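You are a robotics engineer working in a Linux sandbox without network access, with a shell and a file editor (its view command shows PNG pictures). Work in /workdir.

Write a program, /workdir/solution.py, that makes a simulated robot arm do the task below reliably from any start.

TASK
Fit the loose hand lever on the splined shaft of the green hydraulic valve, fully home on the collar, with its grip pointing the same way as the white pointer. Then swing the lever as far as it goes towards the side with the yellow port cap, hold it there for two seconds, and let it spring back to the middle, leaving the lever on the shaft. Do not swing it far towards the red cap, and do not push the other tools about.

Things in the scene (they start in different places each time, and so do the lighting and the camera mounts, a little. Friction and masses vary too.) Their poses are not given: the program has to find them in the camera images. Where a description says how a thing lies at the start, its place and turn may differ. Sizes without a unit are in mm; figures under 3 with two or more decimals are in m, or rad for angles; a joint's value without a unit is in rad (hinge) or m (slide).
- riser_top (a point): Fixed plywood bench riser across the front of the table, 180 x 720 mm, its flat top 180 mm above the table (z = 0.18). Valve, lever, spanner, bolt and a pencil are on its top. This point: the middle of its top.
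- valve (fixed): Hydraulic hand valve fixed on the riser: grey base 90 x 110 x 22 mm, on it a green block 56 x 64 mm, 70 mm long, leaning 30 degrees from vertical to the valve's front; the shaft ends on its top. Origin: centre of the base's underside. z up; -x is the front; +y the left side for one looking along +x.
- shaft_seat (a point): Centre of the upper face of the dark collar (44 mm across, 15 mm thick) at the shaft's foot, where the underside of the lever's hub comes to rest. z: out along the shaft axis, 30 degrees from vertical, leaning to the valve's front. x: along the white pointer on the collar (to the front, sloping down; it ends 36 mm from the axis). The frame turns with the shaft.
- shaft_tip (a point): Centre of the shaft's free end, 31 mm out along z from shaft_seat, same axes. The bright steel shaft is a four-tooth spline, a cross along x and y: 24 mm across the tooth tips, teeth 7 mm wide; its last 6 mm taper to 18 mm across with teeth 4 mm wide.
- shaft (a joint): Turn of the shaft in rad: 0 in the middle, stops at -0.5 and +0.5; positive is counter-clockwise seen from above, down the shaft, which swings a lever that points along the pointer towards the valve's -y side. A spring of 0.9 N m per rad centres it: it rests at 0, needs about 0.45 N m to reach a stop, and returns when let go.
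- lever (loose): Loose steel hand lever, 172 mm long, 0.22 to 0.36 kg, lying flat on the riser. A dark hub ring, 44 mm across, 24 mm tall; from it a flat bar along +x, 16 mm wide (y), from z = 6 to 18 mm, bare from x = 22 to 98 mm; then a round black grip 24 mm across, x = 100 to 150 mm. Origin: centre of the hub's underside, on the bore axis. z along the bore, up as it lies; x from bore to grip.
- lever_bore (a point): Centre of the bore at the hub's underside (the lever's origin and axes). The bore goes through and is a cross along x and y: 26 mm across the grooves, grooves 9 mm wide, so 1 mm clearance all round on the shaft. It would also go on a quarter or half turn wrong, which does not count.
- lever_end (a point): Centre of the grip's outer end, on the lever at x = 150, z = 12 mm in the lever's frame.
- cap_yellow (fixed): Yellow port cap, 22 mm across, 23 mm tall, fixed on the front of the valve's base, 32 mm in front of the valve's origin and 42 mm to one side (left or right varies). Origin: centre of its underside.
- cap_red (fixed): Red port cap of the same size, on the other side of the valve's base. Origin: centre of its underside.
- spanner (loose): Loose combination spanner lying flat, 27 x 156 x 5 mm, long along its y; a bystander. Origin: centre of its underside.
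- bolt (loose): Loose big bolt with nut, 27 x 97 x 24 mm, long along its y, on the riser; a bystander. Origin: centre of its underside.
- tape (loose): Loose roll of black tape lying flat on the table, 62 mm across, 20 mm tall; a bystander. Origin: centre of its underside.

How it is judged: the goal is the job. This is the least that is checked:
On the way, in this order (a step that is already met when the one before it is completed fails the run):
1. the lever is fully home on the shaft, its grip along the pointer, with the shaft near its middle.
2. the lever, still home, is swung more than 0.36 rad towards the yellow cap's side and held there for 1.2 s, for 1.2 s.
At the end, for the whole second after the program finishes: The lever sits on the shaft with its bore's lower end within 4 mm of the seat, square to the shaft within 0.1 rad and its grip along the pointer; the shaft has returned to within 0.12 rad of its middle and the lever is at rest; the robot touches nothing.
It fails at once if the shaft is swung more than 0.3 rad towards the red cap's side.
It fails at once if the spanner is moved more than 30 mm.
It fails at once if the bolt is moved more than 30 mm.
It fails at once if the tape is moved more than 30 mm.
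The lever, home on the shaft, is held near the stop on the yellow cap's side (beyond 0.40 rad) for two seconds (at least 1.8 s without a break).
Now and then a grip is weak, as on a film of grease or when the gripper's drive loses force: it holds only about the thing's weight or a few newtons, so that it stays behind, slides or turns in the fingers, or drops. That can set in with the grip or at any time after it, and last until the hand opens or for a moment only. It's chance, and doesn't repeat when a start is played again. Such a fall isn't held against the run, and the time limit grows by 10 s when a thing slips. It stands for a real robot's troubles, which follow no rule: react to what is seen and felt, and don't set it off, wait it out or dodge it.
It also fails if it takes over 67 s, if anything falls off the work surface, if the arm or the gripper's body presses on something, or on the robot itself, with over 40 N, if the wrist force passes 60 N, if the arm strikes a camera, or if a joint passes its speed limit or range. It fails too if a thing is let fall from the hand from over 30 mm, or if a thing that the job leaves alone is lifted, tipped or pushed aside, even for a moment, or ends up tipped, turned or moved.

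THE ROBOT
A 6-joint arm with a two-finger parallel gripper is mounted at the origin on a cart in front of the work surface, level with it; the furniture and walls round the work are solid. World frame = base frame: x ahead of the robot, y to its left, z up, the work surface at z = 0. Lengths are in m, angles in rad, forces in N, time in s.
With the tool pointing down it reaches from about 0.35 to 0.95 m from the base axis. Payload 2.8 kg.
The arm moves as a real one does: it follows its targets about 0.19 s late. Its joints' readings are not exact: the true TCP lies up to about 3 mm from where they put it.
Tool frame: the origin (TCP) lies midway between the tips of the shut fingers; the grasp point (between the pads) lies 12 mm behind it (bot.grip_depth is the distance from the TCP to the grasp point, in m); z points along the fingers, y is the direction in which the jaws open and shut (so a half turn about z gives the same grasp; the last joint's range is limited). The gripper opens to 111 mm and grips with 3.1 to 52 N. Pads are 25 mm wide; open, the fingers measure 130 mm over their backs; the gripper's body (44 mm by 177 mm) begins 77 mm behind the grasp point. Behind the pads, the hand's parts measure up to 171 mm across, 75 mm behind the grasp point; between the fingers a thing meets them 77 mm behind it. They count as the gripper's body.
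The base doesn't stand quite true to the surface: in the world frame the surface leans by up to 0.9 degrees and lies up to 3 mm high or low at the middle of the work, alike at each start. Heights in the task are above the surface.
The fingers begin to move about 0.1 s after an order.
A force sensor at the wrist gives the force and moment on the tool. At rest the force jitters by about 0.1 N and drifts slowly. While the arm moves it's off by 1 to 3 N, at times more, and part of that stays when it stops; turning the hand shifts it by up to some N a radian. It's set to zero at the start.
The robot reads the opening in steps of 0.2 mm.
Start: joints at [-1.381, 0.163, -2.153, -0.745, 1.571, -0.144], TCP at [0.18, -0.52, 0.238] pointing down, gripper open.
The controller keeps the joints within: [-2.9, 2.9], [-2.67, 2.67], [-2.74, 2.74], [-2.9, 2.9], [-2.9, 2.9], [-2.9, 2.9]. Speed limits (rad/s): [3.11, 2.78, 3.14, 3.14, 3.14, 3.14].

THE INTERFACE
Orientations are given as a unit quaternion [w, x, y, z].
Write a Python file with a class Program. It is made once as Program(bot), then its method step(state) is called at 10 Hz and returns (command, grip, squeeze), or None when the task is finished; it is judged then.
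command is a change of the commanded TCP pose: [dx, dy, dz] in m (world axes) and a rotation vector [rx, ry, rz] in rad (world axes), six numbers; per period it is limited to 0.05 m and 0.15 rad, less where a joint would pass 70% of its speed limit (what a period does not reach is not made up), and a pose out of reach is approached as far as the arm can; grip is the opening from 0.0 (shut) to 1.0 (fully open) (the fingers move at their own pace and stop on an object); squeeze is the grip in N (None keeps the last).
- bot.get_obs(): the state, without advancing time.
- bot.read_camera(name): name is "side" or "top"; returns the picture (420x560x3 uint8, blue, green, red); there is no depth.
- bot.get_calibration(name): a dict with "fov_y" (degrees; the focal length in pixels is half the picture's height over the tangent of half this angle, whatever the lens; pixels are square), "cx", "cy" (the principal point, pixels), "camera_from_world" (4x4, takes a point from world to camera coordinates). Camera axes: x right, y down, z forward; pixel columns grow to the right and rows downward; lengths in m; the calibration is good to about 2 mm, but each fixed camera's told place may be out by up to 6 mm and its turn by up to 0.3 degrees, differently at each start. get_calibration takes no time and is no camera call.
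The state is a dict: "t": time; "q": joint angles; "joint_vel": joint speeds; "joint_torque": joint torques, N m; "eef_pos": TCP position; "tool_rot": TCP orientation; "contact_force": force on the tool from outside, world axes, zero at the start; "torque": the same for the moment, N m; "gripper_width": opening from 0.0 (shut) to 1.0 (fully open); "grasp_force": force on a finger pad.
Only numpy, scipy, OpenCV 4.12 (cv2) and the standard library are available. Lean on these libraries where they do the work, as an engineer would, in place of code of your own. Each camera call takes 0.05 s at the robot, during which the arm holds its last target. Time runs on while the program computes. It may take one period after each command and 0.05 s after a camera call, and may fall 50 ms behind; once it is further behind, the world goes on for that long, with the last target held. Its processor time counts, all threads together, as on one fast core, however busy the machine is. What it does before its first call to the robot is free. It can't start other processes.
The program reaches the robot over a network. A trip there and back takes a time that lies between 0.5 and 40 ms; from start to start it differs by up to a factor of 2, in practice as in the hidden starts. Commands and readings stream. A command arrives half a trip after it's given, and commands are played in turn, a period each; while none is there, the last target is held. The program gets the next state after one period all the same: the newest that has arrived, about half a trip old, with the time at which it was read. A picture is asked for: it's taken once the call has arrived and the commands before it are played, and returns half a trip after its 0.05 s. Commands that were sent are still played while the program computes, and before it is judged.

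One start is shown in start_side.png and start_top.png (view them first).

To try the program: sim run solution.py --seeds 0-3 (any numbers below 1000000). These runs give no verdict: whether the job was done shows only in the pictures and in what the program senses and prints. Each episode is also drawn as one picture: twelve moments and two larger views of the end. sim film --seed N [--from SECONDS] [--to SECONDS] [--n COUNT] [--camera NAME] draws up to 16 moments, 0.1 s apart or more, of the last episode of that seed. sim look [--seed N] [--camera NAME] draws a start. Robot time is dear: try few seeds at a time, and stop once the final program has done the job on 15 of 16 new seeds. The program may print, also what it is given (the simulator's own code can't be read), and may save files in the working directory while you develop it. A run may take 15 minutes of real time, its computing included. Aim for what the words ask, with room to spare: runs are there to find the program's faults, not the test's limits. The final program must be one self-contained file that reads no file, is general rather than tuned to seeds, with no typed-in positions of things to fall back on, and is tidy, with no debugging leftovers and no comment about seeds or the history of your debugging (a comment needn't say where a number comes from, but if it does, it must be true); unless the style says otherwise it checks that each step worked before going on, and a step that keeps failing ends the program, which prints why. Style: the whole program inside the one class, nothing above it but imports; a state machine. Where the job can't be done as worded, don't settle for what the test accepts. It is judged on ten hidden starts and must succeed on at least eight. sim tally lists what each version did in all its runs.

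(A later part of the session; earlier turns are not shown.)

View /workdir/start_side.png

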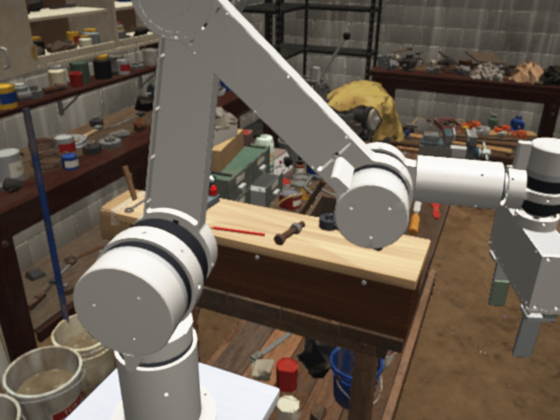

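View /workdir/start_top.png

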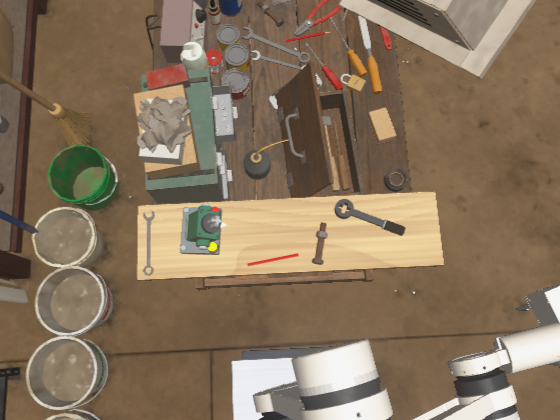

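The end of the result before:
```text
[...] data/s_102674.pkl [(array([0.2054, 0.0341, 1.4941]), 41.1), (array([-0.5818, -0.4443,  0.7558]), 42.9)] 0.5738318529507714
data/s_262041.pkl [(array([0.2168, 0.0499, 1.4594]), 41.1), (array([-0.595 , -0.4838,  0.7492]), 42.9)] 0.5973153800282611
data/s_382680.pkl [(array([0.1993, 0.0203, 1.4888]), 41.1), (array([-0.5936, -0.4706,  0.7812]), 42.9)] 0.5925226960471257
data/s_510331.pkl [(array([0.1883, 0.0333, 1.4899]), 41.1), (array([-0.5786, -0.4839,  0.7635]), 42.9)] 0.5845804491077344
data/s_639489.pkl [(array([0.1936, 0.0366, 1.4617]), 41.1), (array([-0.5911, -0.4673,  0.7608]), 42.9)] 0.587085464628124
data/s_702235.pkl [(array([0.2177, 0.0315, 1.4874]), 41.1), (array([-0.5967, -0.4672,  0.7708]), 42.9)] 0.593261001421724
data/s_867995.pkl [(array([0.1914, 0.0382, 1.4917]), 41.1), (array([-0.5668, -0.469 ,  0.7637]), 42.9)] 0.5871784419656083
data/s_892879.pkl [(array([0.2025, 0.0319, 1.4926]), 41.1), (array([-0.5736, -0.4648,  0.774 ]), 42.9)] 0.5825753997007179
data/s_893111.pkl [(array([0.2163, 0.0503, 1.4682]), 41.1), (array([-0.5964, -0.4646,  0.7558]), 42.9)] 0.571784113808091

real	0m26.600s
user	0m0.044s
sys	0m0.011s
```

```bash
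cd /workdir; i=0; for k in 893111 067637 892879 702235 038543 867995 382680 262041 033897 510331 102674 639489; do [ -f data/s_$k.pkl ] && mv data/s_$k.pkl data/s$i.pkl; i=$((i+1)); done; cat > ortho.py <<'E'
import pickle,numpy as np,cv2
def proj(c,P):
    T=np.array(c['camera_from_world']);f=210/np.tan(np.radians(c['fov_y'])/2)
    Q=P@T[:3,:3].T+T[:3,3]
    return Q[...,:2]/Q[...,2:]*f+[c['cx'],c['cy']]
if __name__=='__main__':
  out=[]
  for s in range(12):
    d=pickle.load(open(f'data/s{s}.pkl','rb')); im,c=d['top']
    X,Y=np.meshgrid(np.arange(.60,.34,-.001)[:260],np.arange(.42,-.42,-.001),indexing='ij')
    uv=proj(c,np.stack([X,Y,X*0+.18],-1)).astype(np.float32)
    o=cv2.remap(im,uv[...,0],uv[...,1],cv2.INTER_CUBIC)
    for x in(.4,.5):
      for y in (-.36,0,.36): cv2.drawMarker(o,(int((.42-y)*1000+.5),int((.6-x)*1000+.5)),(255,0,0),markerSize=8)
    out.append(o)
  cv2.imwrite('z.png',np.hstack([np.vstack(out[:6]),np.vstack(out[6:])]))
E
python3 ortho.py
```

View /workdir/z.png

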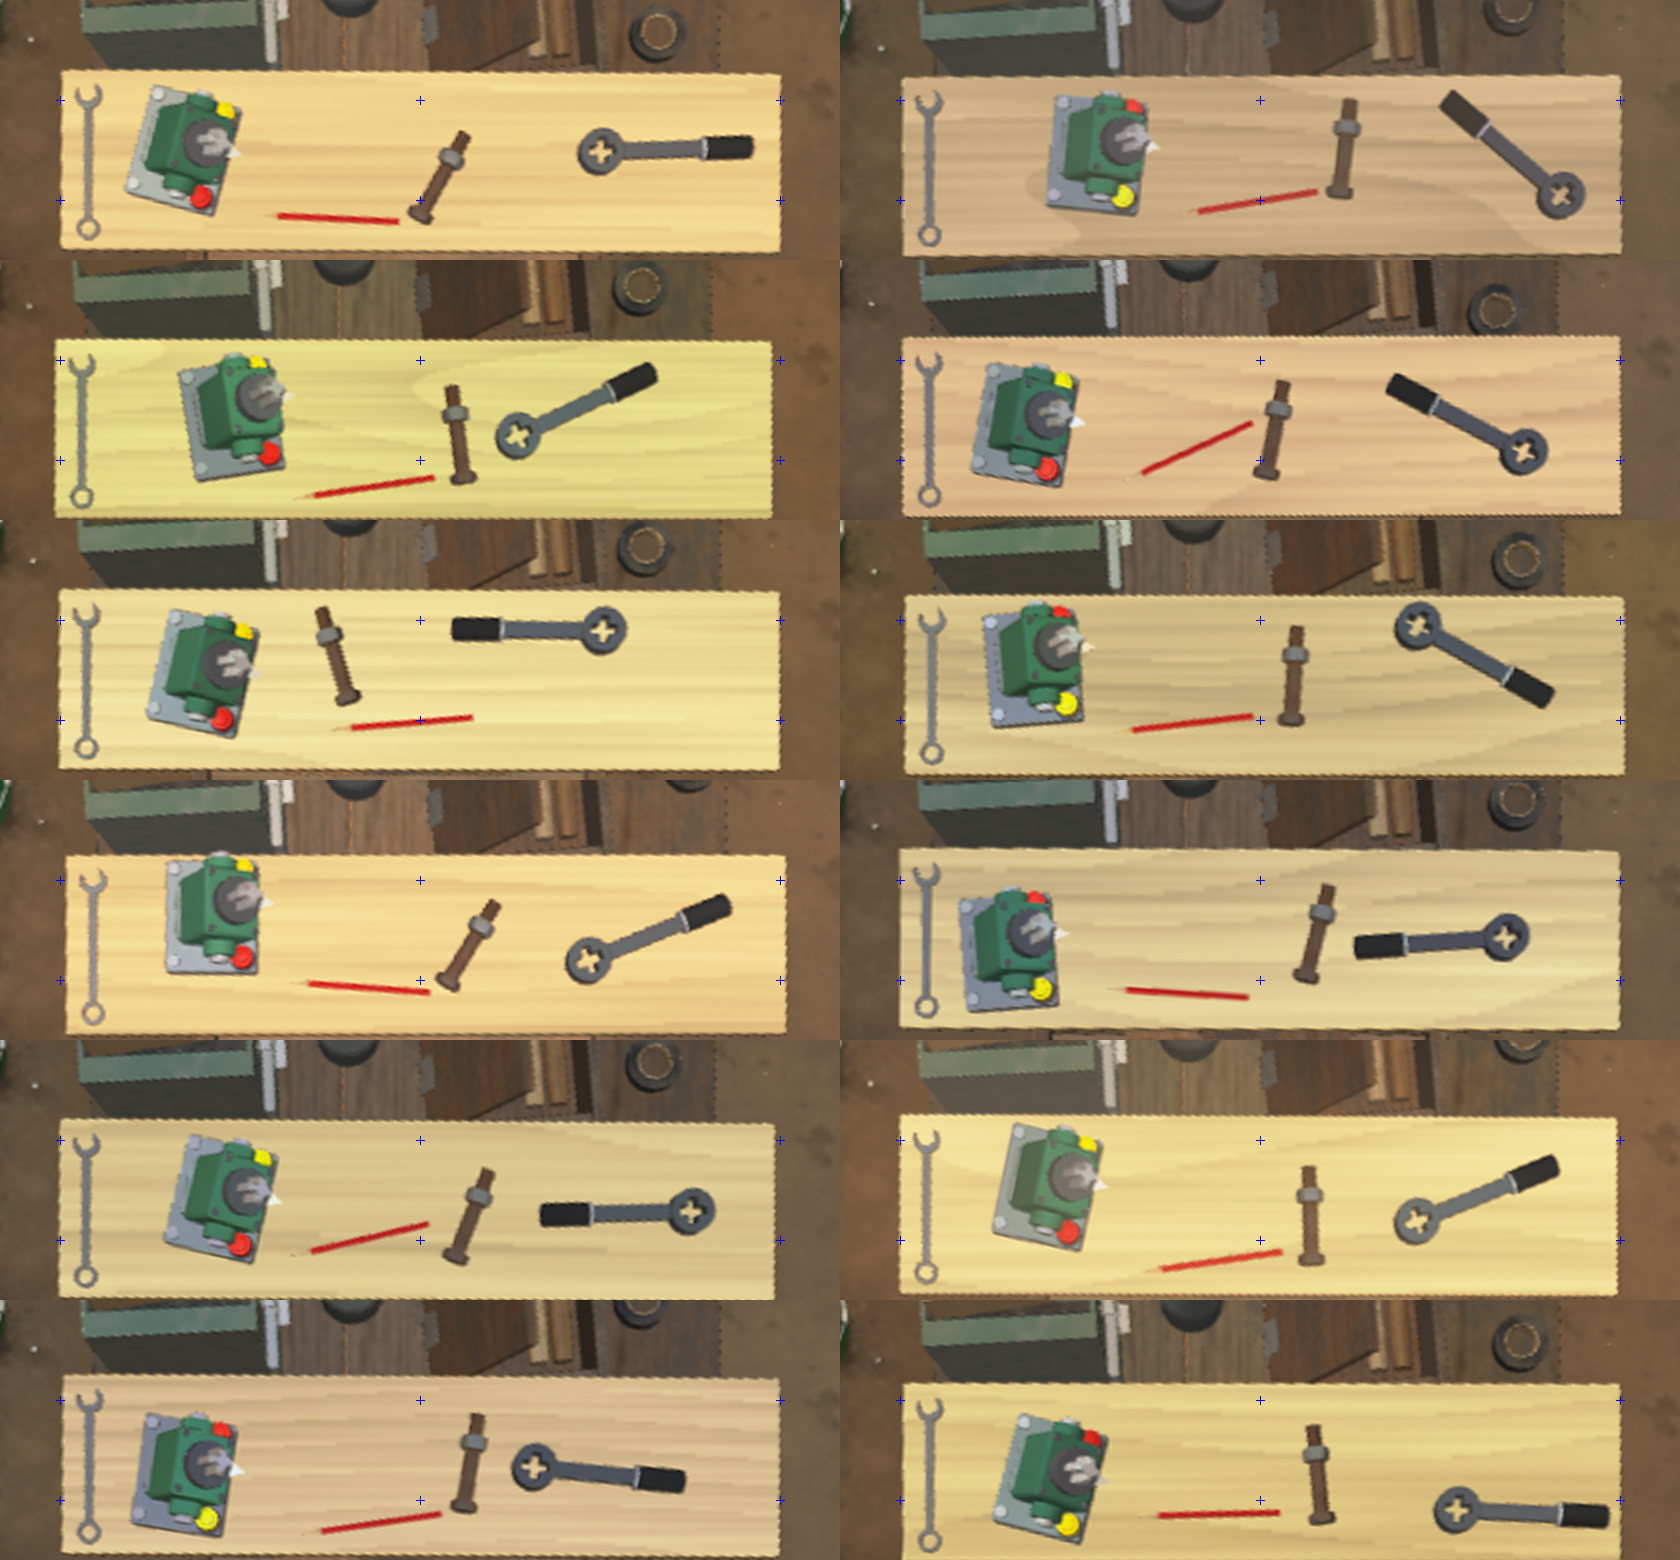

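```bash
cd /workdir; cat > zz.py <<'E'
import pickle,numpy as np,cv2
out=[]
for s in (0,2,4,6,8,9):
    im=pickle.load(open(f'data/s{s}.pkl','rb'))['top'][0]
    h=cv2.cvtColor(im,cv2.COLOR_BGR2HSV)
    m=cv2.inRange(h,(55,90,50),(85,255,200)); m[:,:150]=0; m[:190]=0
    n,l,st,c=cv2.connectedComponentsWithStats(m); k=1+st[1:,4].argmax(); x,y=c[k].astype(int)
    out.append(cv2.resize(im[y-35:y+35,x-35:x+35],None,fx=8,fy=8,interpolation=cv2.INTER_CUBIC))
o2=[]
for s in (1,6,9):
    im=pickle.load(open(f'data/s{s}.pkl','rb'))['side'][0]
    o2.append(cv2.resize(im[130:270,170:310],None,fx=4,fy=4,interpolation=cv2.INTER_CUBIC))
cv2.imwrite('z.png',np.vstack([np.hstack(out[:3]),np.hstack(out[3:]),np.hstack(o2)]))
E
python3 zz.py
```

View /workdir/z.png

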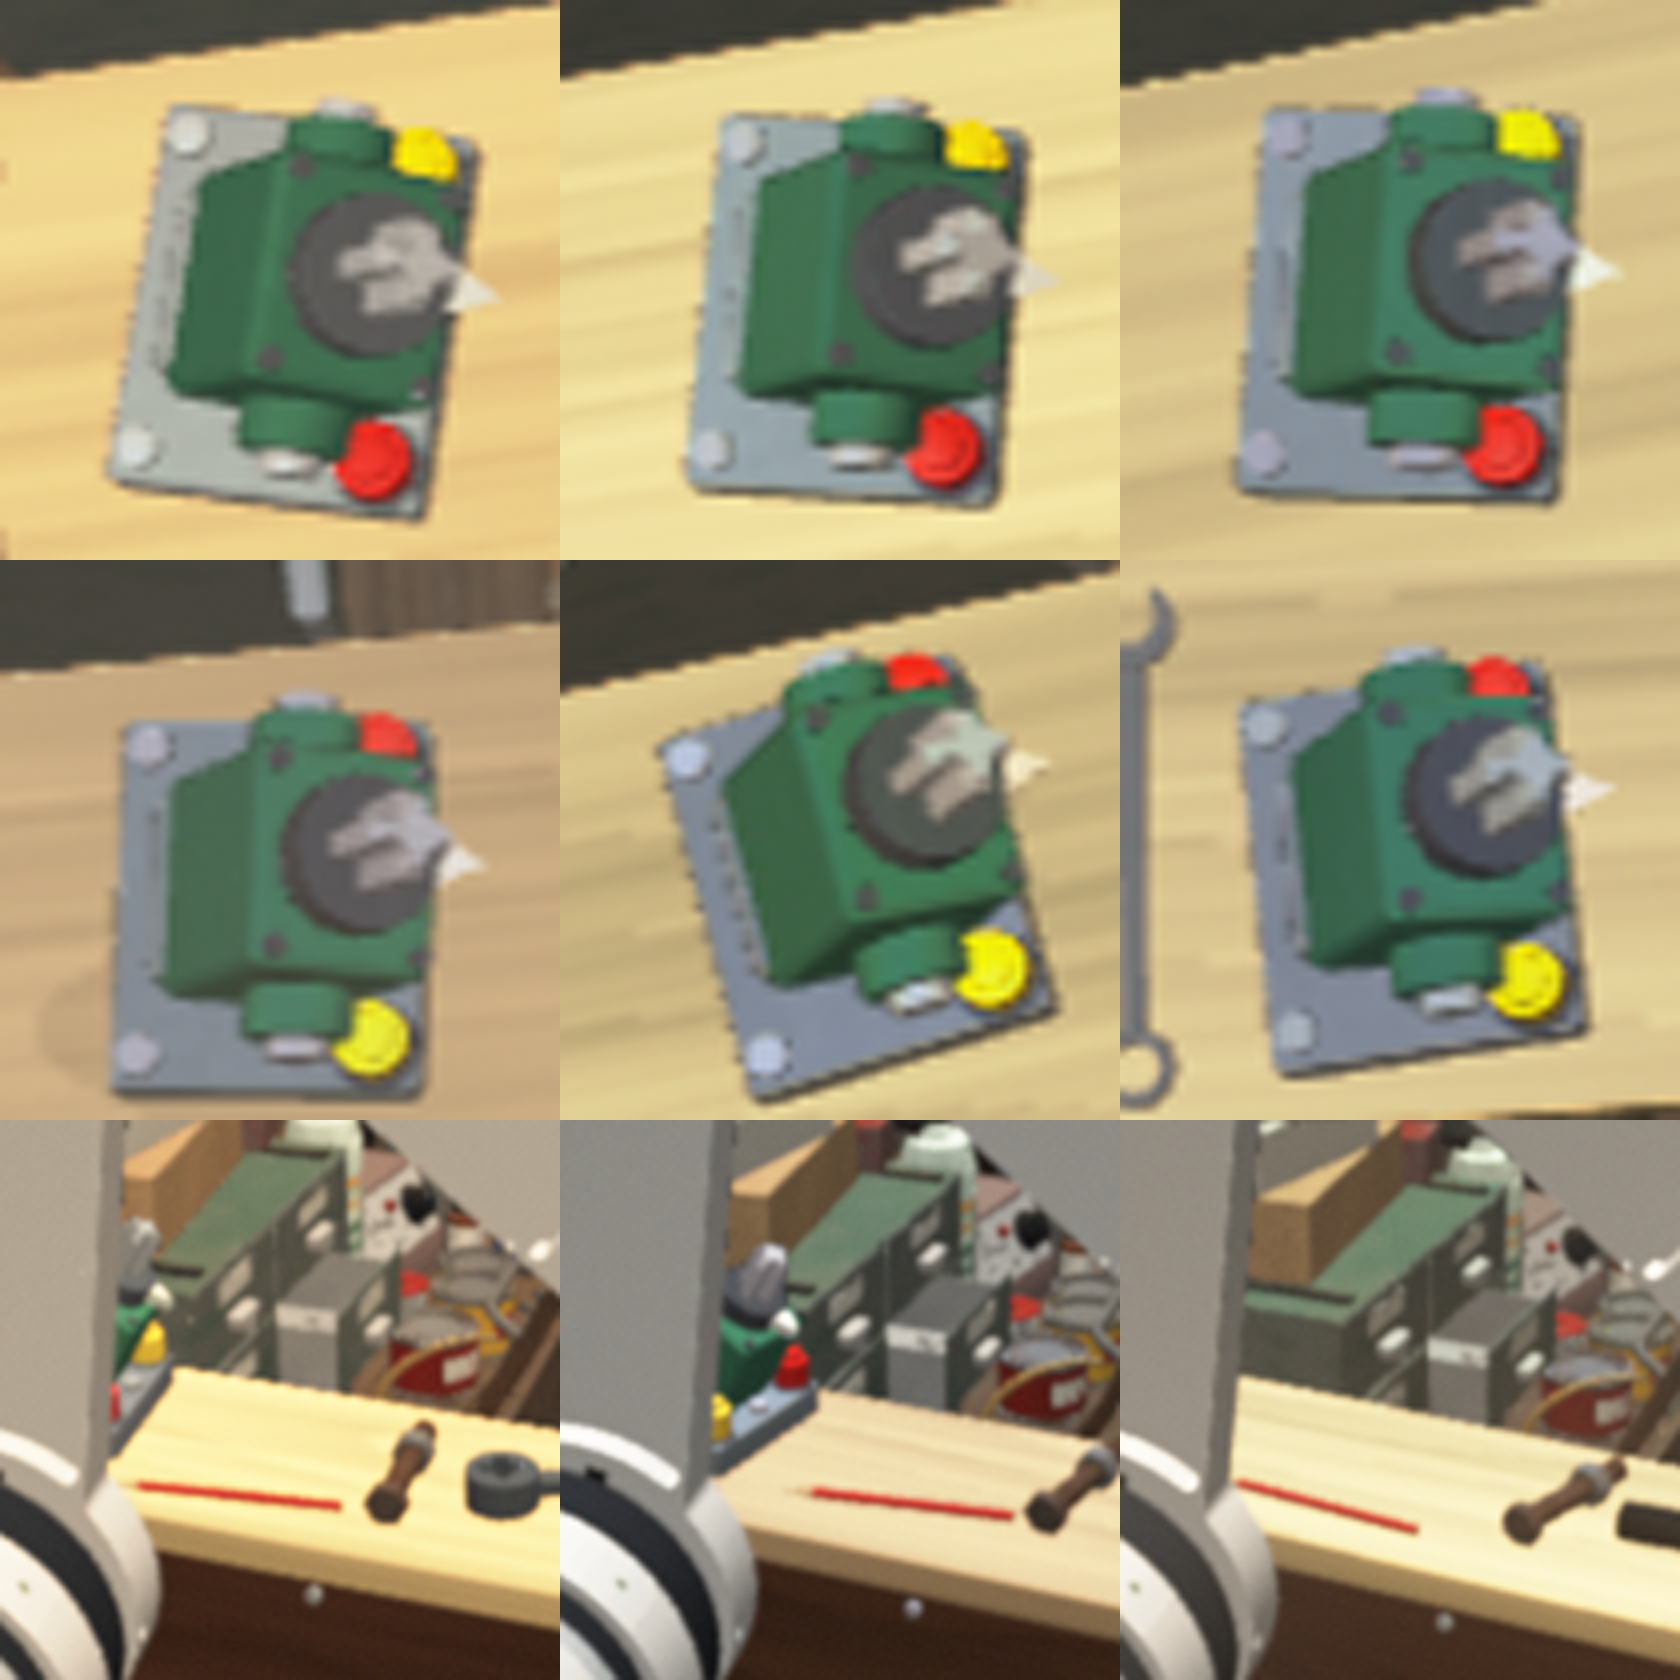

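```bash
cd /workdir; cat > proto.py <<'E'
import os; os.environ['OPENBLAS_NUM_THREADS']='1'
import pickle,numpy as np,cv2,time
from scipy.spatial.transform import Rotation as Rot
from scipy.optimize import least_squares
from ortho import proj
cv2.setNumThreads(1)
np.set_printoptions(precision=2,suppress=True,linewidth=160)
def pose(p=(0,0,0),r=(0,0,0)):
    T=np.eye(4);T[:3,:3]=Rot.from_rotvec(r).as_matrix();T[:3,3]=p;return T
def rect(x0,x1,w): return np.array([[x0,-w/2],[x1,-w/2],[x1,w/2],[x0,w/2]])
def disc(d,x=0,y=0,n=20):
    a=(np.arange(n)+.25)*2*np.pi/n; return np.c_[x+d/2*np.cos(a),y+d/2*np.sin(a)]
def cross(a,w):
    q=np.array([a-1j*w,a+1j*w,w+1j*w])/2; z=np.concatenate([q*1j**k for k in range(4)]); return np.c_[z.real,z.imag]
def prism(name,o,z0,z1,T=np.eye(4),top=None):
    lo=np.c_[o,np.full(len(o),z0)];hi=np.c_[o if top is None else top,np.full(len(o),z1)]
    F=[np.array([lo[i-1],lo[i],hi[i],hi[i-1]]) for i in range(len(o))]+[lo[::-1],hi]
    out=[]
    for f in F:
        n=np.cross(f,np.roll(f,-1,0)).sum(0);k=abs(n).argmax()
        out.append(((f@T[:3,:3].T+T[:3,3])/1000,T[:3,:3]@n,(name,k,n[k]>0)))
    return out
G0=dict(sx=-33,sz=92,bw=56,bd=64,bz=-42,br=30,bl=47,nl=53,pz=-3,pw=14,capd=21,caph=20,bx=33,by=43,cd=44,basex=90,basey=110)
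def valve(g):
    S=pose((g['sx'],0,g['sz']),(0,-np.pi/6,0))@pose(r=(0,0,np.pi))
    B=S@pose((0,0,g['bz']),(-np.pi/2,0,0))
    up=pose()
    blk=prism('block',rect(-g['bw']/2,g['bw']/2,g['bd']),-85,-15,S)
    return [prism('base',rect(-g['basex']/2,g['basex']/2,g['basey']),0,22),
      prism('scr',disc(13,g['bx'],g['by'],8),22,27),prism('scr',disc(13,g['bx'],-g['by'],8),22,27),
      prism('cap+',disc(g['capd'],-32,42),22,22+g['caph']),prism('cap-',disc(g['capd'],-32,-42),22,22+g['caph']),
      prism('nut',disc(17,n=8),-g['nl'],-g['bl'],B)if 0 else prism('nut',disc(17,n=8),g['bl'],g['nl'],B),prism('boss',disc(g['br']),32,g['bl'],B),
      blk,prism('boss',disc(g['br']),-g['bl'],-32,B),prism('nut',disc(17,n=8),-g['nl'],-g['bl'],B),
      prism('ptr',np.array([[20,-g['pw']/2],[36,0],[20,g['pw']/2]]),g['pz']-3,g['pz'],S),
      prism('collar',disc(g['cd']),-15,0,S),prism('shaft',cross(24,7),0,25,S),prism('tip',cross(24,7),25,31,S,cross(18,4))]
SS=5
class View:
    def __init__(s,im,c,model,T,bg=None):
        s.c=c;s.eye=np.linalg.inv(c['camera_from_world'])[:3,3]
        s.set(model,T)
        uv=proj(c,s.V@T[:3,:3].T+T[:3,3]);s.lo=(uv.min(0)-6).astype(int);s.hi=(uv.max(0)+7).astype(int)
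        s.w,s.h=s.hi-s.lo;crop=im[s.lo[1]:s.hi[1],s.lo[0]:s.hi[0]]
        s.pix=np.arange(s.w*s.h).reshape(s.h,s.w).repeat(SS,0).repeat(SS,1)
        m=(s.cover(T)[:,0]<.95).reshape(s.h,s.w).astype(np.uint8)
        s.bg=cv2.inpaint(crop,cv2.dilate(m,np.ones((5,5))),2,cv2.INPAINT_NS).reshape(-1,3).astype(np.float32)
        s.I=crop.reshape(-1,3).astype(np.float32)
    def set(s,model,T):
        e=np.linalg.solve(T,np.r_[s.eye,1])[:3];F=[]
        for p in model:
            v=[f for f in p if (e-f[0][0])@f[1]>0]
            F+=sorted(v,key=lambda f:(len(f[0])>4,-np.linalg.norm(f[0].mean(0)-e)))
        s.names=list(dict.fromkeys(f[2] for f in F));s.lab=[1+s.names.index(f[2]) for f in F]
        s.V=np.vstack([f[0] for f in F]);s.cut=np.cumsum([len(f[0]) for f in F])[:-1];s.L=len(s.names)+1
    def cover(s,T,sig=.6):
        uv=((proj(s.c,s.V@T[:3,:3].T+T[:3,3])-s.lo+.5)*SS-.5)*16
        im=np.zeros((s.h*SS,s.w*SS),np.uint8)
        for p,l in zip(np.split(np.rint(uv).astype(np.int32),s.cut),s.lab): cv2.fillPoly(im,[p],l,shift=4)
        A=np.bincount((s.pix*s.L+im).ravel(),minlength=s.w*s.h*s.L).astype(np.float32).reshape(s.h,s.w,s.L)/SS**2
        return cv2.GaussianBlur(A,(3,3),sig).reshape(-1,s.L)
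    def res(s,T,sig=.6):
        A=s.cover(T,sig);y=s.I-A[:,:1]*s.bg;B=A[:,1:]
        col=np.linalg.solve(B.T@B+1e-3*np.eye(s.L-1,dtype=np.float32),B.T@y)
        return (B@col-y).ravel()
def gn(f,x,h,it=10):
    x=np.array(x,float)
    for _ in range(it):
        r=f(x);J=np.stack([(f(x+d)-f(x-d))/2 for d in np.diag(h)],1);w=1/np.sqrt(1+(r/20)**2)
        d=np.linalg.solve((J.T*w)@J,-(J.T*w)@r);x+=d*h
        if abs(d).max()<.03:break
    return x
def back(c,uv,z):
    W=np.linalg.inv(c['camera_from_world']);f=210/np.tan(np.radians(c['fov_y'])/2)
    d=W[:3,:3]@[(uv[0]-c['cx'])/f,(uv[1]-c['cy'])/f,1];return W[:3,3]+d*(z-W[2,3])/d[2]
P=lambda x:pose((x[0],x[1],.18),(0,0,x[2]))
if __name__=='__main__':
  g=dict(G0);D=[];X=[]
  for s in range(12):
    im,c=pickle.load(open(f'data/s{s}.pkl','rb'))['top'];D.append((im,c))
    h=cv2.cvtColor(im,cv2.COLOR_BGR2HSV)
    m=cv2.inRange(h,(55,70,50),(85,255,200)); m[:,:150]=0; m[:200]=0
    n,l,st,cc=cv2.connectedComponentsWithStats(m); k=1+st[1:,4].argmax();p=back(c,cc[k],.245)
    X.append(np.array([p[0],p[1],np.pi/2]))
  for rep in range(6):
    M=valve(g);V=[]
    for s in range(12):
        t=time.time()
        for k in range(3 if rep==0 else 1):
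            v=View(*D[s],M,P(X[s]));X[s]=gn(lambda x:v.res(P(x)),X[s],np.array([.001,.001,.02])*(3-k if rep==0 else 1))
        V.append(v)
    print([round(float(v.res(P(x)).std()),1) for v,x in zip(V,X)],time.time()-t)
    def f(y):
        M=valve(dict(zip(g,y)));o=[]
        for v,x in zip(V,X): v.set(M,P(x));o.append(v.res(P(x)))
        return np.concatenate(o)
    y=gn(f,list(g.values()),np.ones(len(g)),2);g=dict(zip(g,y));f(y);print({k:round(float(v),1) for k,v in g.items()})
  for sig in(.3,.5,.6,.7,.9):print(sig,np.mean([v.res(P(x),sig).std() for v,x in zip(V,X)]))
  print(np.array(X)*[1000,1000,57.3])
  o=[]
  for v,x in list(zip(V,X))[:4]:
    r=v.res(P(x)).reshape(-1,3)
    o.append(np.vstack([cv2.resize(np.clip(a,0,255).astype(np.uint8).reshape(v.h,v.w,3),(400,440),interpolation=cv2.INTER_CUBIC) for a in(v.I,v.I+r,128+2*r)]))
  cv2.imwrite('z.png',np.hstack(o))
E
time python3 proto.py
```

View /workdir/z.png

```text
[12.6, 11.1, 12.8, 17.1, 12.1, 12.7, 10.5, 11.4, 15.7, 12.0, 22.8, 12.4] 0.3292214870452881
{'sx': -34.7, 'sz': 95.7, 'bw': 54.2, 'bd': 61.7, 'bz': -45.9, 'br': 30.6, 'bl': 46.2, 'nl': 52.1, 'pz': -1.5, 'pw': 13.7, 'capd': 21.3, 'caph': 19.0, 'bx': 35.5, 'by': 44.0, 'cd': 42.4, 'basex': 91.2, 'basey': 110.3}
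[10.2, 8.4, 10.5, 14.8, 9.4, 9.9, 7.9, 8.9, 12.9, 8.9, 13.7, 9.9] 0.1598196029663086
{'sx': -35.8, 'sz': 98.2, 'bw': 53.3, 'bd': 61.7, 'bz': -47.9, 'br': 30.3, 'bl': 46.1, 'nl': 52.0, 'pz': -1.3, 'pw': 14.2, 'capd': 21.5, 'caph': 17.5, 'bx': 37.5, 'by': 45.0, 'cd': 42.0, 'basex': 91.4, 'basey': 110.3}
[9.6, 7.4, 9.8, 14.6, 8.5, 9.0, 7.0, 8.1, 11.7, 7.9, 11.2, 9.1] 0.06158447265625
{'sx': -36.3, 'sz': 99.6, 'bw': 52.8, 'bd': 61.7, 'bz': -48.7, 'br': 30.1, 'bl': 46.1, 'nl': 52.0, 'pz': -1.7, 'pw': 14.2, 'capd': 21.7, 'caph': 17.0, 'bx': 37.4, 'by': 45.1, 'cd': 42.0, 'basex': 91.2, 'basey': 110.3}
[9.1, 7.3, 9.6, 14.7, 8.2, 8.7, 6.6, 7.8, 11.4, 7.4, 11.5, 8.7] 0.08372855186462402
{'sx': -36.6, 'sz': 100.5, 'bw': 52.6, 'bd': 61.7, 'bz': -48.8, 'br': 30.0, 'bl': 46.0, 'nl': 52.0, 'pz': -1.7, 'pw': 13.9, 'capd': 21.8, 'caph': 16.1, 'bx': 37.2, 'by': 45.1, 'cd': 42.0, 'basex': 90.5, 'basey': 110.0}
[8.6, 7.1, 9.4, 14.7, 7.8, 8.4, 6.3, 7.5, 10.9, 7.2, 10.6, 8.2] 0.15075373649597168
{'sx': -37.0, 'sz': 101.3, 'bw': 52.3, 'bd': 61.7, 'bz': -48.7, 'br': 30.1, 'bl': 46.0, 'nl': 52.0, 'pz': -1.8, 'pw': 14.3, 'capd': 21.9, 'caph': 15.7, 'bx': 36.8, 'by': 45.1, 'cd': 42.0, 'basex': 89.2, 'basey': 109.8}
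[7.8, 7.0, 8.3, 14.4, 7.3, 7.7, 5.9, 6.9, 10.5, 6.9, 10.4, 7.3] 0.18952226638793945
{'sx': -37.3, 'sz': 101.7, 'bw': 51.8, 'bd': 61.7, 'bz': -48.2, 'br': 30.0, 'bl': 46.0, 'nl': 52.0, 'pz': -1.6, 'pw': 14.3, 'capd': 21.9, 'caph': 15.1, 'bx': 36.4, 'by': 45.1, 'cd': 42.0, 'basex': 88.3, 'basey': 109.6}
0.3 8.891925
0.5 8.114631
0.6 8.112694
0.7 8.369909
0.9 8.939856
[[447.73 234.74  74.86]
 [438.9  186.38  98.88]
 [444.43 215.29  76.78]
 [460.91 206.17  89.42]
 [439.1  197.19  76.44]
 [422.58 233.95  81.67]
 [443.16 161.84  84.39]
 [433.32 233.37  80.44]
 [449.88 224.89  94.7 ]
 [425.36 249.18  94.42]
 [450.89 210.66  78.09]
 [419.72 208.15  75.37]]

real	0m35.959s
user	0m34.834s
sys	0m0.431s
```

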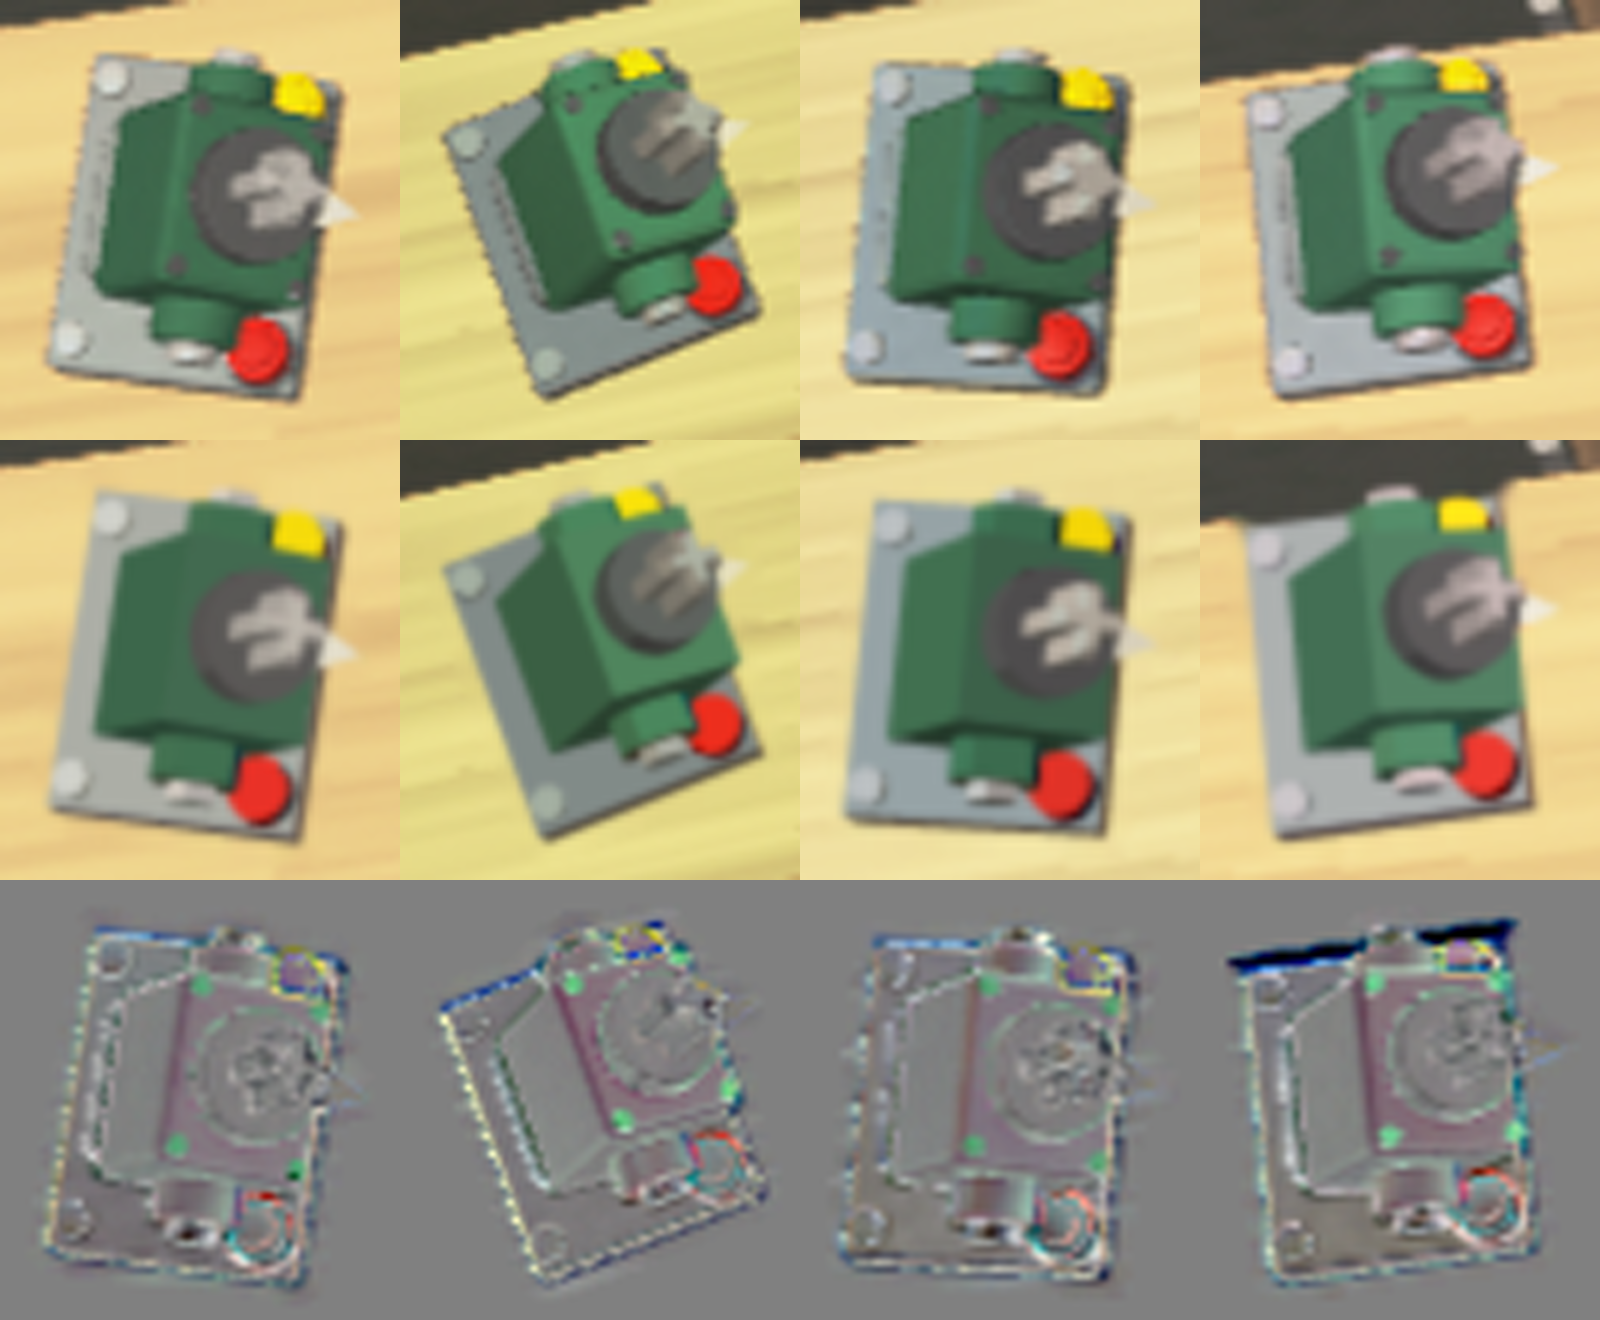

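```bash
cd /workdir; python3 - <<'E'
s=open('proto.py').read()
s=s.replace("G0=dict(sx=-33,sz=92,bw=56,bd=64,bz=-42,br=30,bl=47,nl=53,pz=-3,pw=14,capd=21,caph=20,bx=33,by=43,cd=44,basex=90,basey=110)",
"G0=dict(sx=-37.5,sz=102,bw=52,bd=62,bz=-48,br=30,bl=46,nl=52,pz=-1.6,pw=14,capd=22,caph=15,bx=36,by=45,cd=42,basex=88,basey=109,ax=21,ay=25,bt=-15,bh=22,cx=-32,cy=42)")
s=s.replace("      blk,","      blk,*[prism('as',disc(7,a*g['ax'],b*g['ay'],8),-15,-14,S) for a in(-1,1) for b in(-1,1)],").replace("-85,-15,S","-85,g['bt'],S").replace("g['basey']),0,22","g['basey']),0,g['bh']").replace("-32,42)","g['cx'],g['cy'])").replace("-32,-42)","g['cx'],-g['cy'])").replace("range(6)","range(14)")
open('proto.py','w').write(s)
E
python3 proto.py | tail -23
```

```text
[6.8, 5.8, 7.2, 15.0, 6.2, 6.9, 5.3, 6.1, 9.8, 6.4, 8.6, 6.4] 0.036002397537231445
{'sx': -38.5, 'sz': 103.8, 'bw': 52.0, 'bd': 61.7, 'bz': -48.7, 'br': 30.1, 'bl': 45.9, 'nl': 51.9, 'pz': -3.4, 'pw': 14.8, 'capd': 22.0, 'caph': 14.6, 'bx': 35.8, 'by': 45.1, 'cd': 42.3, 'basex': 88.6, 'basey': 109.2, 'ax': 21.9, 'ay': 26.1, 'bt': -17.4, 'bh': 20.2, 'cx': -32.3, 'cy': 42.1}
[6.8, 5.9, 7.2, 15.0, 6.2, 6.9, 5.3, 6.1, 9.8, 6.4, 8.6, 6.4] 0.042958974838256836
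{'sx': -38.5, 'sz': 103.7, 'bw': 51.9, 'bd': 61.8, 'bz': -48.7, 'br': 30.1, 'bl': 45.9, 'nl': 52.0, 'pz': -3.0, 'pw': 14.5, 'capd': 22.0, 'caph': 14.6, 'bx': 35.8, 'by': 45.1, 'cd': 42.3, 'basex': 88.6, 'basey': 109.3, 'ax': 21.9, 'ay': 26.1, 'bt': -17.5, 'bh': 20.1, 'cx': -32.3, 'cy': 42.1}
[6.7, 6.0, 7.2, 14.9, 6.2, 6.9, 5.3, 6.1, 9.7, 6.3, 8.6, 6.4] 0.044645071029663086
{'sx': -38.5, 'sz': 103.6, 'bw': 51.9, 'bd': 61.8, 'bz': -48.7, 'br': 30.2, 'bl': 45.9, 'nl': 52.0, 'pz': -3.3, 'pw': 14.6, 'capd': 22.0, 'caph': 14.6, 'bx': 35.8, 'by': 45.0, 'cd': 42.3, 'basex': 88.6, 'basey': 109.2, 'ax': 21.9, 'ay': 26.1, 'bt': -17.5, 'bh': 20.1, 'cx': -32.3, 'cy': 42.1}
0.3 8.48139
0.5 7.573482
0.6 7.541418
0.7 7.8155513
0.9 8.443694
[[447.73 235.5   74.91]
 [438.52 187.21  98.84]
 [444.47 216.01  76.77]
 [460.67 206.95  89.47]
 [439.13 197.98  76.44]
 [422.54 234.57  81.67]
 [443.11 162.57  84.45]
 [433.24 234.08  80.5 ]
 [449.56 225.67  94.84]
 [425.23 249.91  94.42]
 [450.85 211.6   78.26]
 [419.78 208.92  75.36]]
```

```bash
cd /workdir; mkdir -p parts logs; cat > parts/vision.py <<'E'
    # ------------------------------------------------------------ geometry

    @staticmethod
    def _pose(position=(0, 0, 0), rotvec=(0, 0, 0)):
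        pose = np.eye(4)
        pose[:3, :3] = Rotation.from_rotvec(rotvec).as_matrix()
        pose[:3, 3] = position
        return pose

    @staticmethod
    def _apply(pose, points):
        return np.asarray(points) @ pose[:3, :3].T + pose[:3, 3]

    def _project(self, points):
        local = self._apply(self.camera_from_world, points)
        return local[..., :2] / local[..., 2:] * self.focal + self.principal

    def _at_height(self, point, z):
        """Where the line of sight through a point meets the level z."""
        ray = point - self.eye
        return self.eye + ray * (z - self.eye[2]) / ray[..., 2:]

    def _unproject(self, pixels, z):
        flat = (np.asarray(pixels, float) - self.principal) / self.focal
        local = np.concatenate([flat, np.ones_like(flat[..., :1])], -1)
        return self._at_height(self._apply(np.linalg.inv(self.camera_from_world), local), z)

    # ------------------------------------------- solid models (sizes in mm)

    @staticmethod
    def _rect(x0, x1, width):
        return np.array([x0, x1, x1, x0]) + 0.5j * width * np.array([-1, -1, 1, 1])

    @staticmethod
    def _disc(diameter, sides=20):
        return diameter / 2 * np.exp(2j * np.pi * (np.arange(sides) - 0.25) / sides)

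    @staticmethod
    def _cross(span, width):
        tooth = np.array([span - 1j * width, span + 1j * width, width + 1j * width]) / 2
        return np.concatenate([tooth * 1j ** k for k in range(4)])

    def _prism(self, name, outline, z0, z1, frame=np.eye(4), top=None):
        """Faces (corners in m, normal, shade key) of an extruded outline, given as x + iy."""
        low, high = (np.c_[o.real, o.imag, np.full(len(o), z)]
                     for o, z in ((outline, z0), (outline if top is None else top, z1)))
        walls = np.stack([np.roll(low, 1, 0), low, high, np.roll(high, 1, 0)], 1)
        normals = np.cross(walls[:, 1] - walls[:, 0], walls[:, 2] - walls[:, 1])
        normals = np.vstack([normals, (0, 0, -1), (0, 0, 1)])
        return [(self._apply(frame, corners) / 1000, frame[:3, :3] @ n, (name, k, n[k] > 0))
                for corners, n, k in zip([*walls, low, high], normals, abs(normals).argmax(1))]

    def _valve_model(self, eye):
        """The valve's solids, back to front for an eye given in the valve's frame."""
        prism, disc, rect, cross = self._prism, self._disc, self._rect, self._cross
        seat = self.seat_in_valve.copy()
        seat[:3, 3] *= 1000
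        port = seat @ self._pose((0, 0, -49), (np.copysign(np.pi / 2, eye[1]), 0, 0))
        return [prism("base", rect(-44.5, 44.5, 109), 0, 20),
                *(prism("bolt", disc(13, 8) + 36 + y, 22, 27) for y in (-45j, 45j)),
                prism("left cap", disc(22) - 32 + 42j, 22, 37),
                prism("right cap", disc(22) - 32 - 42j, 22, 37),
                prism("plug", disc(17, 8), -52, -46, port),
                prism("boss", disc(30), -46, -32, port),
                prism("block", rect(-26, 26, 62), -85, -17, seat),
                *(prism("screw", disc(7, 8) + c, -15, -14, seat) for c in rect(-22, 22, 52)),
                prism("boss", disc(30), 32, 46, port),
                prism("plug", disc(17, 8), 46, 52, port),
                prism("pointer", np.array([20 - 7j, 36, 20 + 7j]), -6, -3, seat),
                prism("collar", disc(42.5), -15, 0, seat),
                prism("shaft", cross(24, 7), 0, 25, seat),
                prism("taper", cross(24, 7), 25, 31, seat, cross(18, 4))]

    def _lever_model(self, eye):
        """The lever's solids, back to front for an eye given in the lever's frame."""
        rim, bore = self._disc(43.5), self._cross(26.5, 9.5)
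        along = self._pose((0, 0, 12), (0, np.pi / 2, 0))
        solids = [self._prism("hub", np.r_[rim, rim[0], bore[0], bore[::-1]], 0, 24),
                  self._prism("bar", self._rect(21, 98, 15.5), 6, 18),
                  self._prism("ferrule", self._disc(22, 12), 97, 100, along),
                  self._prism("grip", self._disc(24, 12), 100, 149.5, along)]
        return solids if eye[0] > self.GRASP_X else solids[::-1]

    # -------------------------------------------------------------- vision

    def _comparer(self, image, model, pose, backdrop=None, focus=None):
        """Make a function that draws the model near a pose and compares it with the picture.

        The function returns the pixel errors and the faces' colours, which are
        solved for, so that the lighting does not matter. With a focus
        (point in the model, radius in pixels) only that patch is compared.
        """
        eye = self._apply(np.linalg.inv(pose), self.eye)
        faces = []
        for solid in model(eye):
            facing = [f for f in solid if (eye - f[0][0]) @ f[1] > 0]
            faces += sorted(facing, key=lambda f: (len(f[0]) > 4, f[0].mean(0) @ eye))
        shades = [None, *dict.fromkeys(f[2] for f in faces)]
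        labels = [shades.index(f[2]) for f in faces]
        corners = np.vstack([f[0] for f in faces])
        cuts = np.cumsum([len(f[0]) for f in faces])[:-1]

        extent = self._project(self._apply(pose, corners))
        if focus:
            centre = self._project(self._apply(pose, focus[0]))
            extent = np.array([centre - focus[1], centre + focus[1]])
        origin = (extent.min(0) - 6).astype(int)
        width, height = (int(v) for v in extent.max(0) + 7 - origin)
        fine = self.SUPERSAMPLE
        bins = np.arange(width * height).reshape(height, width) * len(shades)
        bins = bins.repeat(fine, 0).repeat(fine, 1)

        def crop(picture):
            middle = origin + (np.array([width, height]) - 1) / 2
            return cv2.getRectSubPix(picture, (width, height), tuple(middle))

        def coverage(trial):
            points = (self._project(self._apply(trial, corners)) - origin + 0.5) * fine - 0.5
            canvas = np.zeros(bins.shape, np.uint8)
            for face, label in zip(np.split(np.rint(points * 16).astype(np.int32), cuts), labels):
                cv2.fillPoly(canvas, [face], label, shift=4)
            counts = np.bincount((bins + canvas).ravel(), minlength=width * height * len(shades))
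            share = counts.astype(np.float32).reshape(height, width, -1) / fine ** 2
            return cv2.GaussianBlur(share, (3, 3), 0.55)

        seen = crop(image)
        covered = (coverage(pose)[..., 0] < 0.7).astype(np.uint8)
        if backdrop is None:
            behind = cv2.inpaint(seen, cv2.dilate(covered, np.ones((5, 5))), 2, cv2.INPAINT_NS)
        else:
            behind = crop(backdrop)
        used = cv2.dilate(covered, np.ones((7, 7))) > 0
        if focus:
            rows, columns = np.indices((height, width))
            used = np.hypot(*(np.dstack([columns, rows]) + origin - centre).T).T < focus[1]

        def compare(trial):
            share = coverage(trial)[used]
            own, rest = share[:, 1:], seen[used] - share[:, :1] * behind[used]
            colours = np.linalg.solve(own.T @ own + 1e-2 * np.eye(len(shades) - 1), own.T @ rest)
            return (own @ colours - rest).ravel(), dict(zip(shades[1:], colours))

        return compare

    def _fit(self, image, model, pose, freedoms, scales=(3, 1), **options):
        """Refine a model's pose; returns the pose, the mean pixel error and the faces' colours.

        Each freedom is a small step (shift, turn) in the model's own frame.
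        """
        count = len(freedoms)
        for scale in scales:
            compare = self._comparer(image, model, pose, **options)

            def moved(x):
                twist = scale * x @ np.array(freedoms)
                return pose @ self._pose(twist[:3], twist[3:])

            def errors(x):
                return compare(moved(x))[0]

            def slopes(x):
                return np.stack([errors(x + d) - errors(x - d) for d in np.eye(count)], 1) / 2

            pose = moved(least_squares(errors, np.zeros(count), slopes, loss="soft_l1",
                                       f_scale=30, ftol=2e-3, max_nfev=8).x)
        error, colours = compare(pose)
        return pose, abs(error).mean(), colours

    def _find_riser(self, image):
        """Mask of the riser's top, the largest patch of pale wood, and a picture of it bare."""
        wood = cv2.inRange(cv2.cvtColor(image, cv2.COLOR_BGR2HSV), (8, 45, 160), (40, 175, 255))
        wood = cv2.morphologyEx(wood, cv2.MORPH_OPEN, np.ones((3, 3)))
        contours, _ = cv2.findContours(wood, cv2.RETR_EXTERNAL, cv2.CHAIN_APPROX_SIMPLE)
        for contour in sorted(contours, key=cv2.contourArea, reverse=True)[:5]:
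            hull = cv2.convexHull(contour)[:, 0]
            outline = self._unproject(hull, self.RISER_Z)[:, :2].astype(np.float32)
            centre, size, _ = cv2.minAreaRect(outline)
            if np.allclose(sorted(size), self.RISER_SIZE, atol=0.04):
                mask = cv2.fillConvexPoly(np.zeros_like(wood), hull, 255)
                return np.array(centre), mask, np.median(image[(mask & wood) > 0], 0)
        return None

    @staticmethod
    def _largest_blob(mask):
        count, _, stats, centres = cv2.connectedComponentsWithStats(mask)
        return centres[1 + stats[1:, cv2.CC_STAT_AREA].argmax()] if count > 1 else None

    def _find_valve(self, image):
        """The seat's pose and the sign of the shaft's turn towards the yellow cap, or None."""
        hsv = cv2.cvtColor(image, cv2.COLOR_BGR2HSV)
        block = self._largest_blob(cv2.inRange(hsv, (50, 60, 40), (92, 255, 220)) & self.riser_mask)
        if block is None:
            return None
        near = cv2.circle(np.zeros_like(self.riser_mask), tuple(block.astype(int)), 35, 255, -1)
        vivid = cv2.inRange(hsv, (0, 175, 165), (180, 255, 255)) & near
        cap = self._largest_blob(cv2.erode(vivid, np.ones((5, 5))))
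        if cap is None:
            return None
        block = self._unproject(block, self.RISER_Z + 0.065)
        cap = self._unproject(cap, self.RISER_Z + 0.037)
        bearing = np.arctan2(*(cap - block)[1::-1])
        fits = []
        for side in (-1, 1):
            guess = (self._pose((*cap[:2], self.RISER_Z), (0, 0, bearing - side * self.CAP_BEARING))
                     @ self._pose((0.032, -side * 0.042, 0)))
            fits.append(self._fit(image, self._valve_model, guess, self.FLAT, scales=(4, 3)))
        guess = min(fits, key=lambda fit: fit[1])[0]
        valve, error, colours = self._fit(image, self._valve_model, guess, self.FLAT, scales=(1.5, 1))
        greener = colours["right cap", 2, True][1] - colours["left cap", 2, True][1]
        self.dbg = ([f[1] for f in fits], error, greener, (bearing - np.arctan2(valve[1,0],valve[0,0]))%(2*np.pi), valve[:2,3], np.arctan2(valve[1,0],valve[0,0])*57.3)  #DBG
        if error > self.MISMATCH or abs(greener) < 60:
            return None
        return valve @ self.seat_in_valve, np.sign(greener)

    def _find_lever(self, image):
        """Pose of the lever lying on the riser, or None."""
        cell, reach = 0.003, 33
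        offsets = np.mgrid[-0.2:0.2:cell, -0.47:0.47:cell].transpose(1, 2, 0)
        grid = np.dstack([offsets + self.riser_centre,
                          np.full(offsets.shape[:2], self.RISER_Z + 0.014)])
        dark = np.clip(1 - image[..., 2] / self.wood[2], 0, 1) * (self.riser_mask > 0)
        plan = cv2.remap(dark.astype(np.float32), self._project(grid).astype(np.float32), None,
                         cv2.INTER_LINEAR)
        u, v = np.mgrid[-reach:reach + 1, -reach:reach + 1] * cell
        matches = []
        for yaw in np.radians(np.arange(0, 360, 5)):
            local = (u + 1j * v) * np.exp(-1j * yaw) + 0.064
            x, y = local.real, abs(local.imag)
            shape = (((abs(local) < 0.022) & (abs(local) > 0.009))
                     | ((abs(x - 0.06) < 0.04) & (y < 0.008))
                     | ((abs(x - 0.125) < 0.025) & (y < 0.012))).astype(np.float32)
            margin = cv2.dilate(shape, np.ones((5, 5))) - shape
            template = shape / shape.sum() - margin / margin.sum()
            _, score, _, (column, row) = cv2.minMaxLoc(cv2.matchTemplate(plan, template, cv2.TM_CCORR))
            matches.append((score, yaw, *grid[row + reach, column + reach, :2]))
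        score, yaw, x, y = max(matches)
        guess = self._pose((x, y, self.RISER_Z), (0, 0, yaw)) @ self._pose((-0.064, 0, 0))
        lever, error, _ = self._fit(image, self._lever_model, guess, self.FLAT, scales=(2, 1))
        self.dbg = (score, error, lever[:2,3], np.arctan2(lever[1,0],lever[0,0])*57.3)  #DBG
        return lever if score > 0.25 and error < self.MISMATCH else None
E
cat > parts/head.py <<'E'
import cv2
import numpy as np
from scipy.optimize import least_squares
from scipy.spatial.transform import Rotation


class Program:
    DT = 0.1
    RISER_Z = 0.18
    RISER_SIZE = (0.18, 0.72)
    GRASP_X = 0.055
    CAP_BEARING = 2.1
    SUPERSAMPLE = 5
    MISMATCH = 14
    FLAT = ((0.001, 0, 0, 0, 0, 0), (0, 0.001, 0, 0, 0, 0), (0, 0, 0, 0, 0, 0.015))

    def __init__(self, bot):
        cv2.setNumThreads(1)
        self.bot = bot
        calibration = bot.get_calibration("top")
        self.camera_from_world = np.array(calibration["camera_from_world"])
        self.eye = np.linalg.inv(self.camera_from_world)[:3, 3]
        self.focal = 210 / np.tan(np.radians(calibration["fov_y"]) / 2)
        self.principal = np.array([calibration["cx"], calibration["cy"]])
        self.seat_in_valve = (self._pose((-0.0385, 0, 0.104), (0, -np.pi / 6, 0))
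                              @ self._pose(rotvec=(0, 0, np.pi)))

E
cat parts/head.py parts/vision.py > v0.py
cat > tv.py <<'E'
import pickle,time,numpy as np,sys,importlib,glob
np.set_printoptions(precision=4,suppress=True,linewidth=160,legacy='1.25')
P=importlib.import_module(sys.argv[1]).Program
class B:
    def __init__(s,c):s.c=c
    def get_calibration(s,n):return s.c
for s in range(12):
    im,c=pickle.load(open(f'data/s{s}.pkl','rb'))['top'];p=P(B(c));t=time.process_time()
    p.riser_centre,p.riser_mask,p.wood=p._find_riser(im)
    v=p._find_valve(im);print(s,p.wood,v is not None,np.hstack(p.dbg),round(time.process_time()-t,2));t=time.process_time()
    l=p._find_lever(im);print('    ',l is not None,np.hstack(p.dbg),round(time.process_time()-t,2))
E
python3 tv.py v0
```

```text
0 [138. 208. 237.] True [ 21.4989   5.2077   5.2062 170.4429   2.1474   0.4478   0.2355  74.8446] 0.74
     True [  0.4225   6.0464   0.4464  -0.1782 -88.0812] 0.15
1 [132. 214. 226.] True [ 18.0411   4.6793   4.635  183.409    2.1699   0.4384   0.187   98.7875] 0.63
     True [  0.5219   5.022    0.4222  -0.096  -64.5361] 0.2
2 [151. 219. 236.] True [ 23.2684   5.5491   5.4277 163.5654   2.1472   0.4444   0.2159  76.8318] 0.81
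     True [ 0.523   5.653   0.4868 -0.1802 89.1118] 0.2
3 [144. 214. 241.] True [ 23.3112   8.3487   7.989  171.0348   2.181    0.4605   0.2069  89.6341] 0.52
     True [  0.4521   5.7212   0.4177  -0.1659 -67.6725] 0.2
4 [140. 196. 217.] True [ 19.2646   4.6434   4.6434 170.5497   2.1376   0.4391   0.1979  76.5458] 0.62
     True [ 0.4867  4.3895  0.4267 -0.2671 91.1972] 0.21
5 [142. 187. 215.] True [  20.822     4.8817    4.8797 -180.8034    2.1399    0.4225    0.2346   81.7589] 0.41
     True [  0.5397   5.7088   0.4307  -0.1122 -95.6807] 0.11
6 [129. 170. 200.] True [  15.8462    3.9235    3.9235 -159.5394    2.1234    0.443     0.1625   84.0838] 0.61
     True [ 0.4274  3.8755  0.4028 -0.2968 49.5248] 0.16
7 [139. 187. 221.] True [ 19.268    4.4401   4.4239 168.127    2.1343   0.4332   0.2341  80.442 ] 0.47
     True [ 0.5113  5.2307  0.4064 -0.2597 62.126 ] 0.12
8 [134. 187. 210.] True [  19.6377    5.8519    5.7975 -196.8817    2.1793    0.4495    0.2256   94.8699] 0.92
     True [   0.4945    6.197     0.4912   -0.1554 -118.9174] 0.17
9 [145. 197. 218.] True [  20.3607    4.8464    4.6992 -170.278     2.1582    0.425     0.2498   94.4725] 0.55
     True [ 0.5371  5.3521  0.4403 -0.242  93.7676] 0.14
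10 [146. 217. 237.] True [ 17.4932   4.4511   4.4511 157.1153   2.0237   0.4507   0.2115  78.3389] 0.54
     True [  0.4252   5.4272   0.4171  -0.1542 -68.1996] 0.14
11 [131. 198. 222.] True [  23.4588    4.905     4.9023 -177.4933    2.1533    0.4197    0.2087   75.2807] 0.67
     True [  0.4505   5.1209   0.3883  -0.1943 -92.4608] 0.15
```

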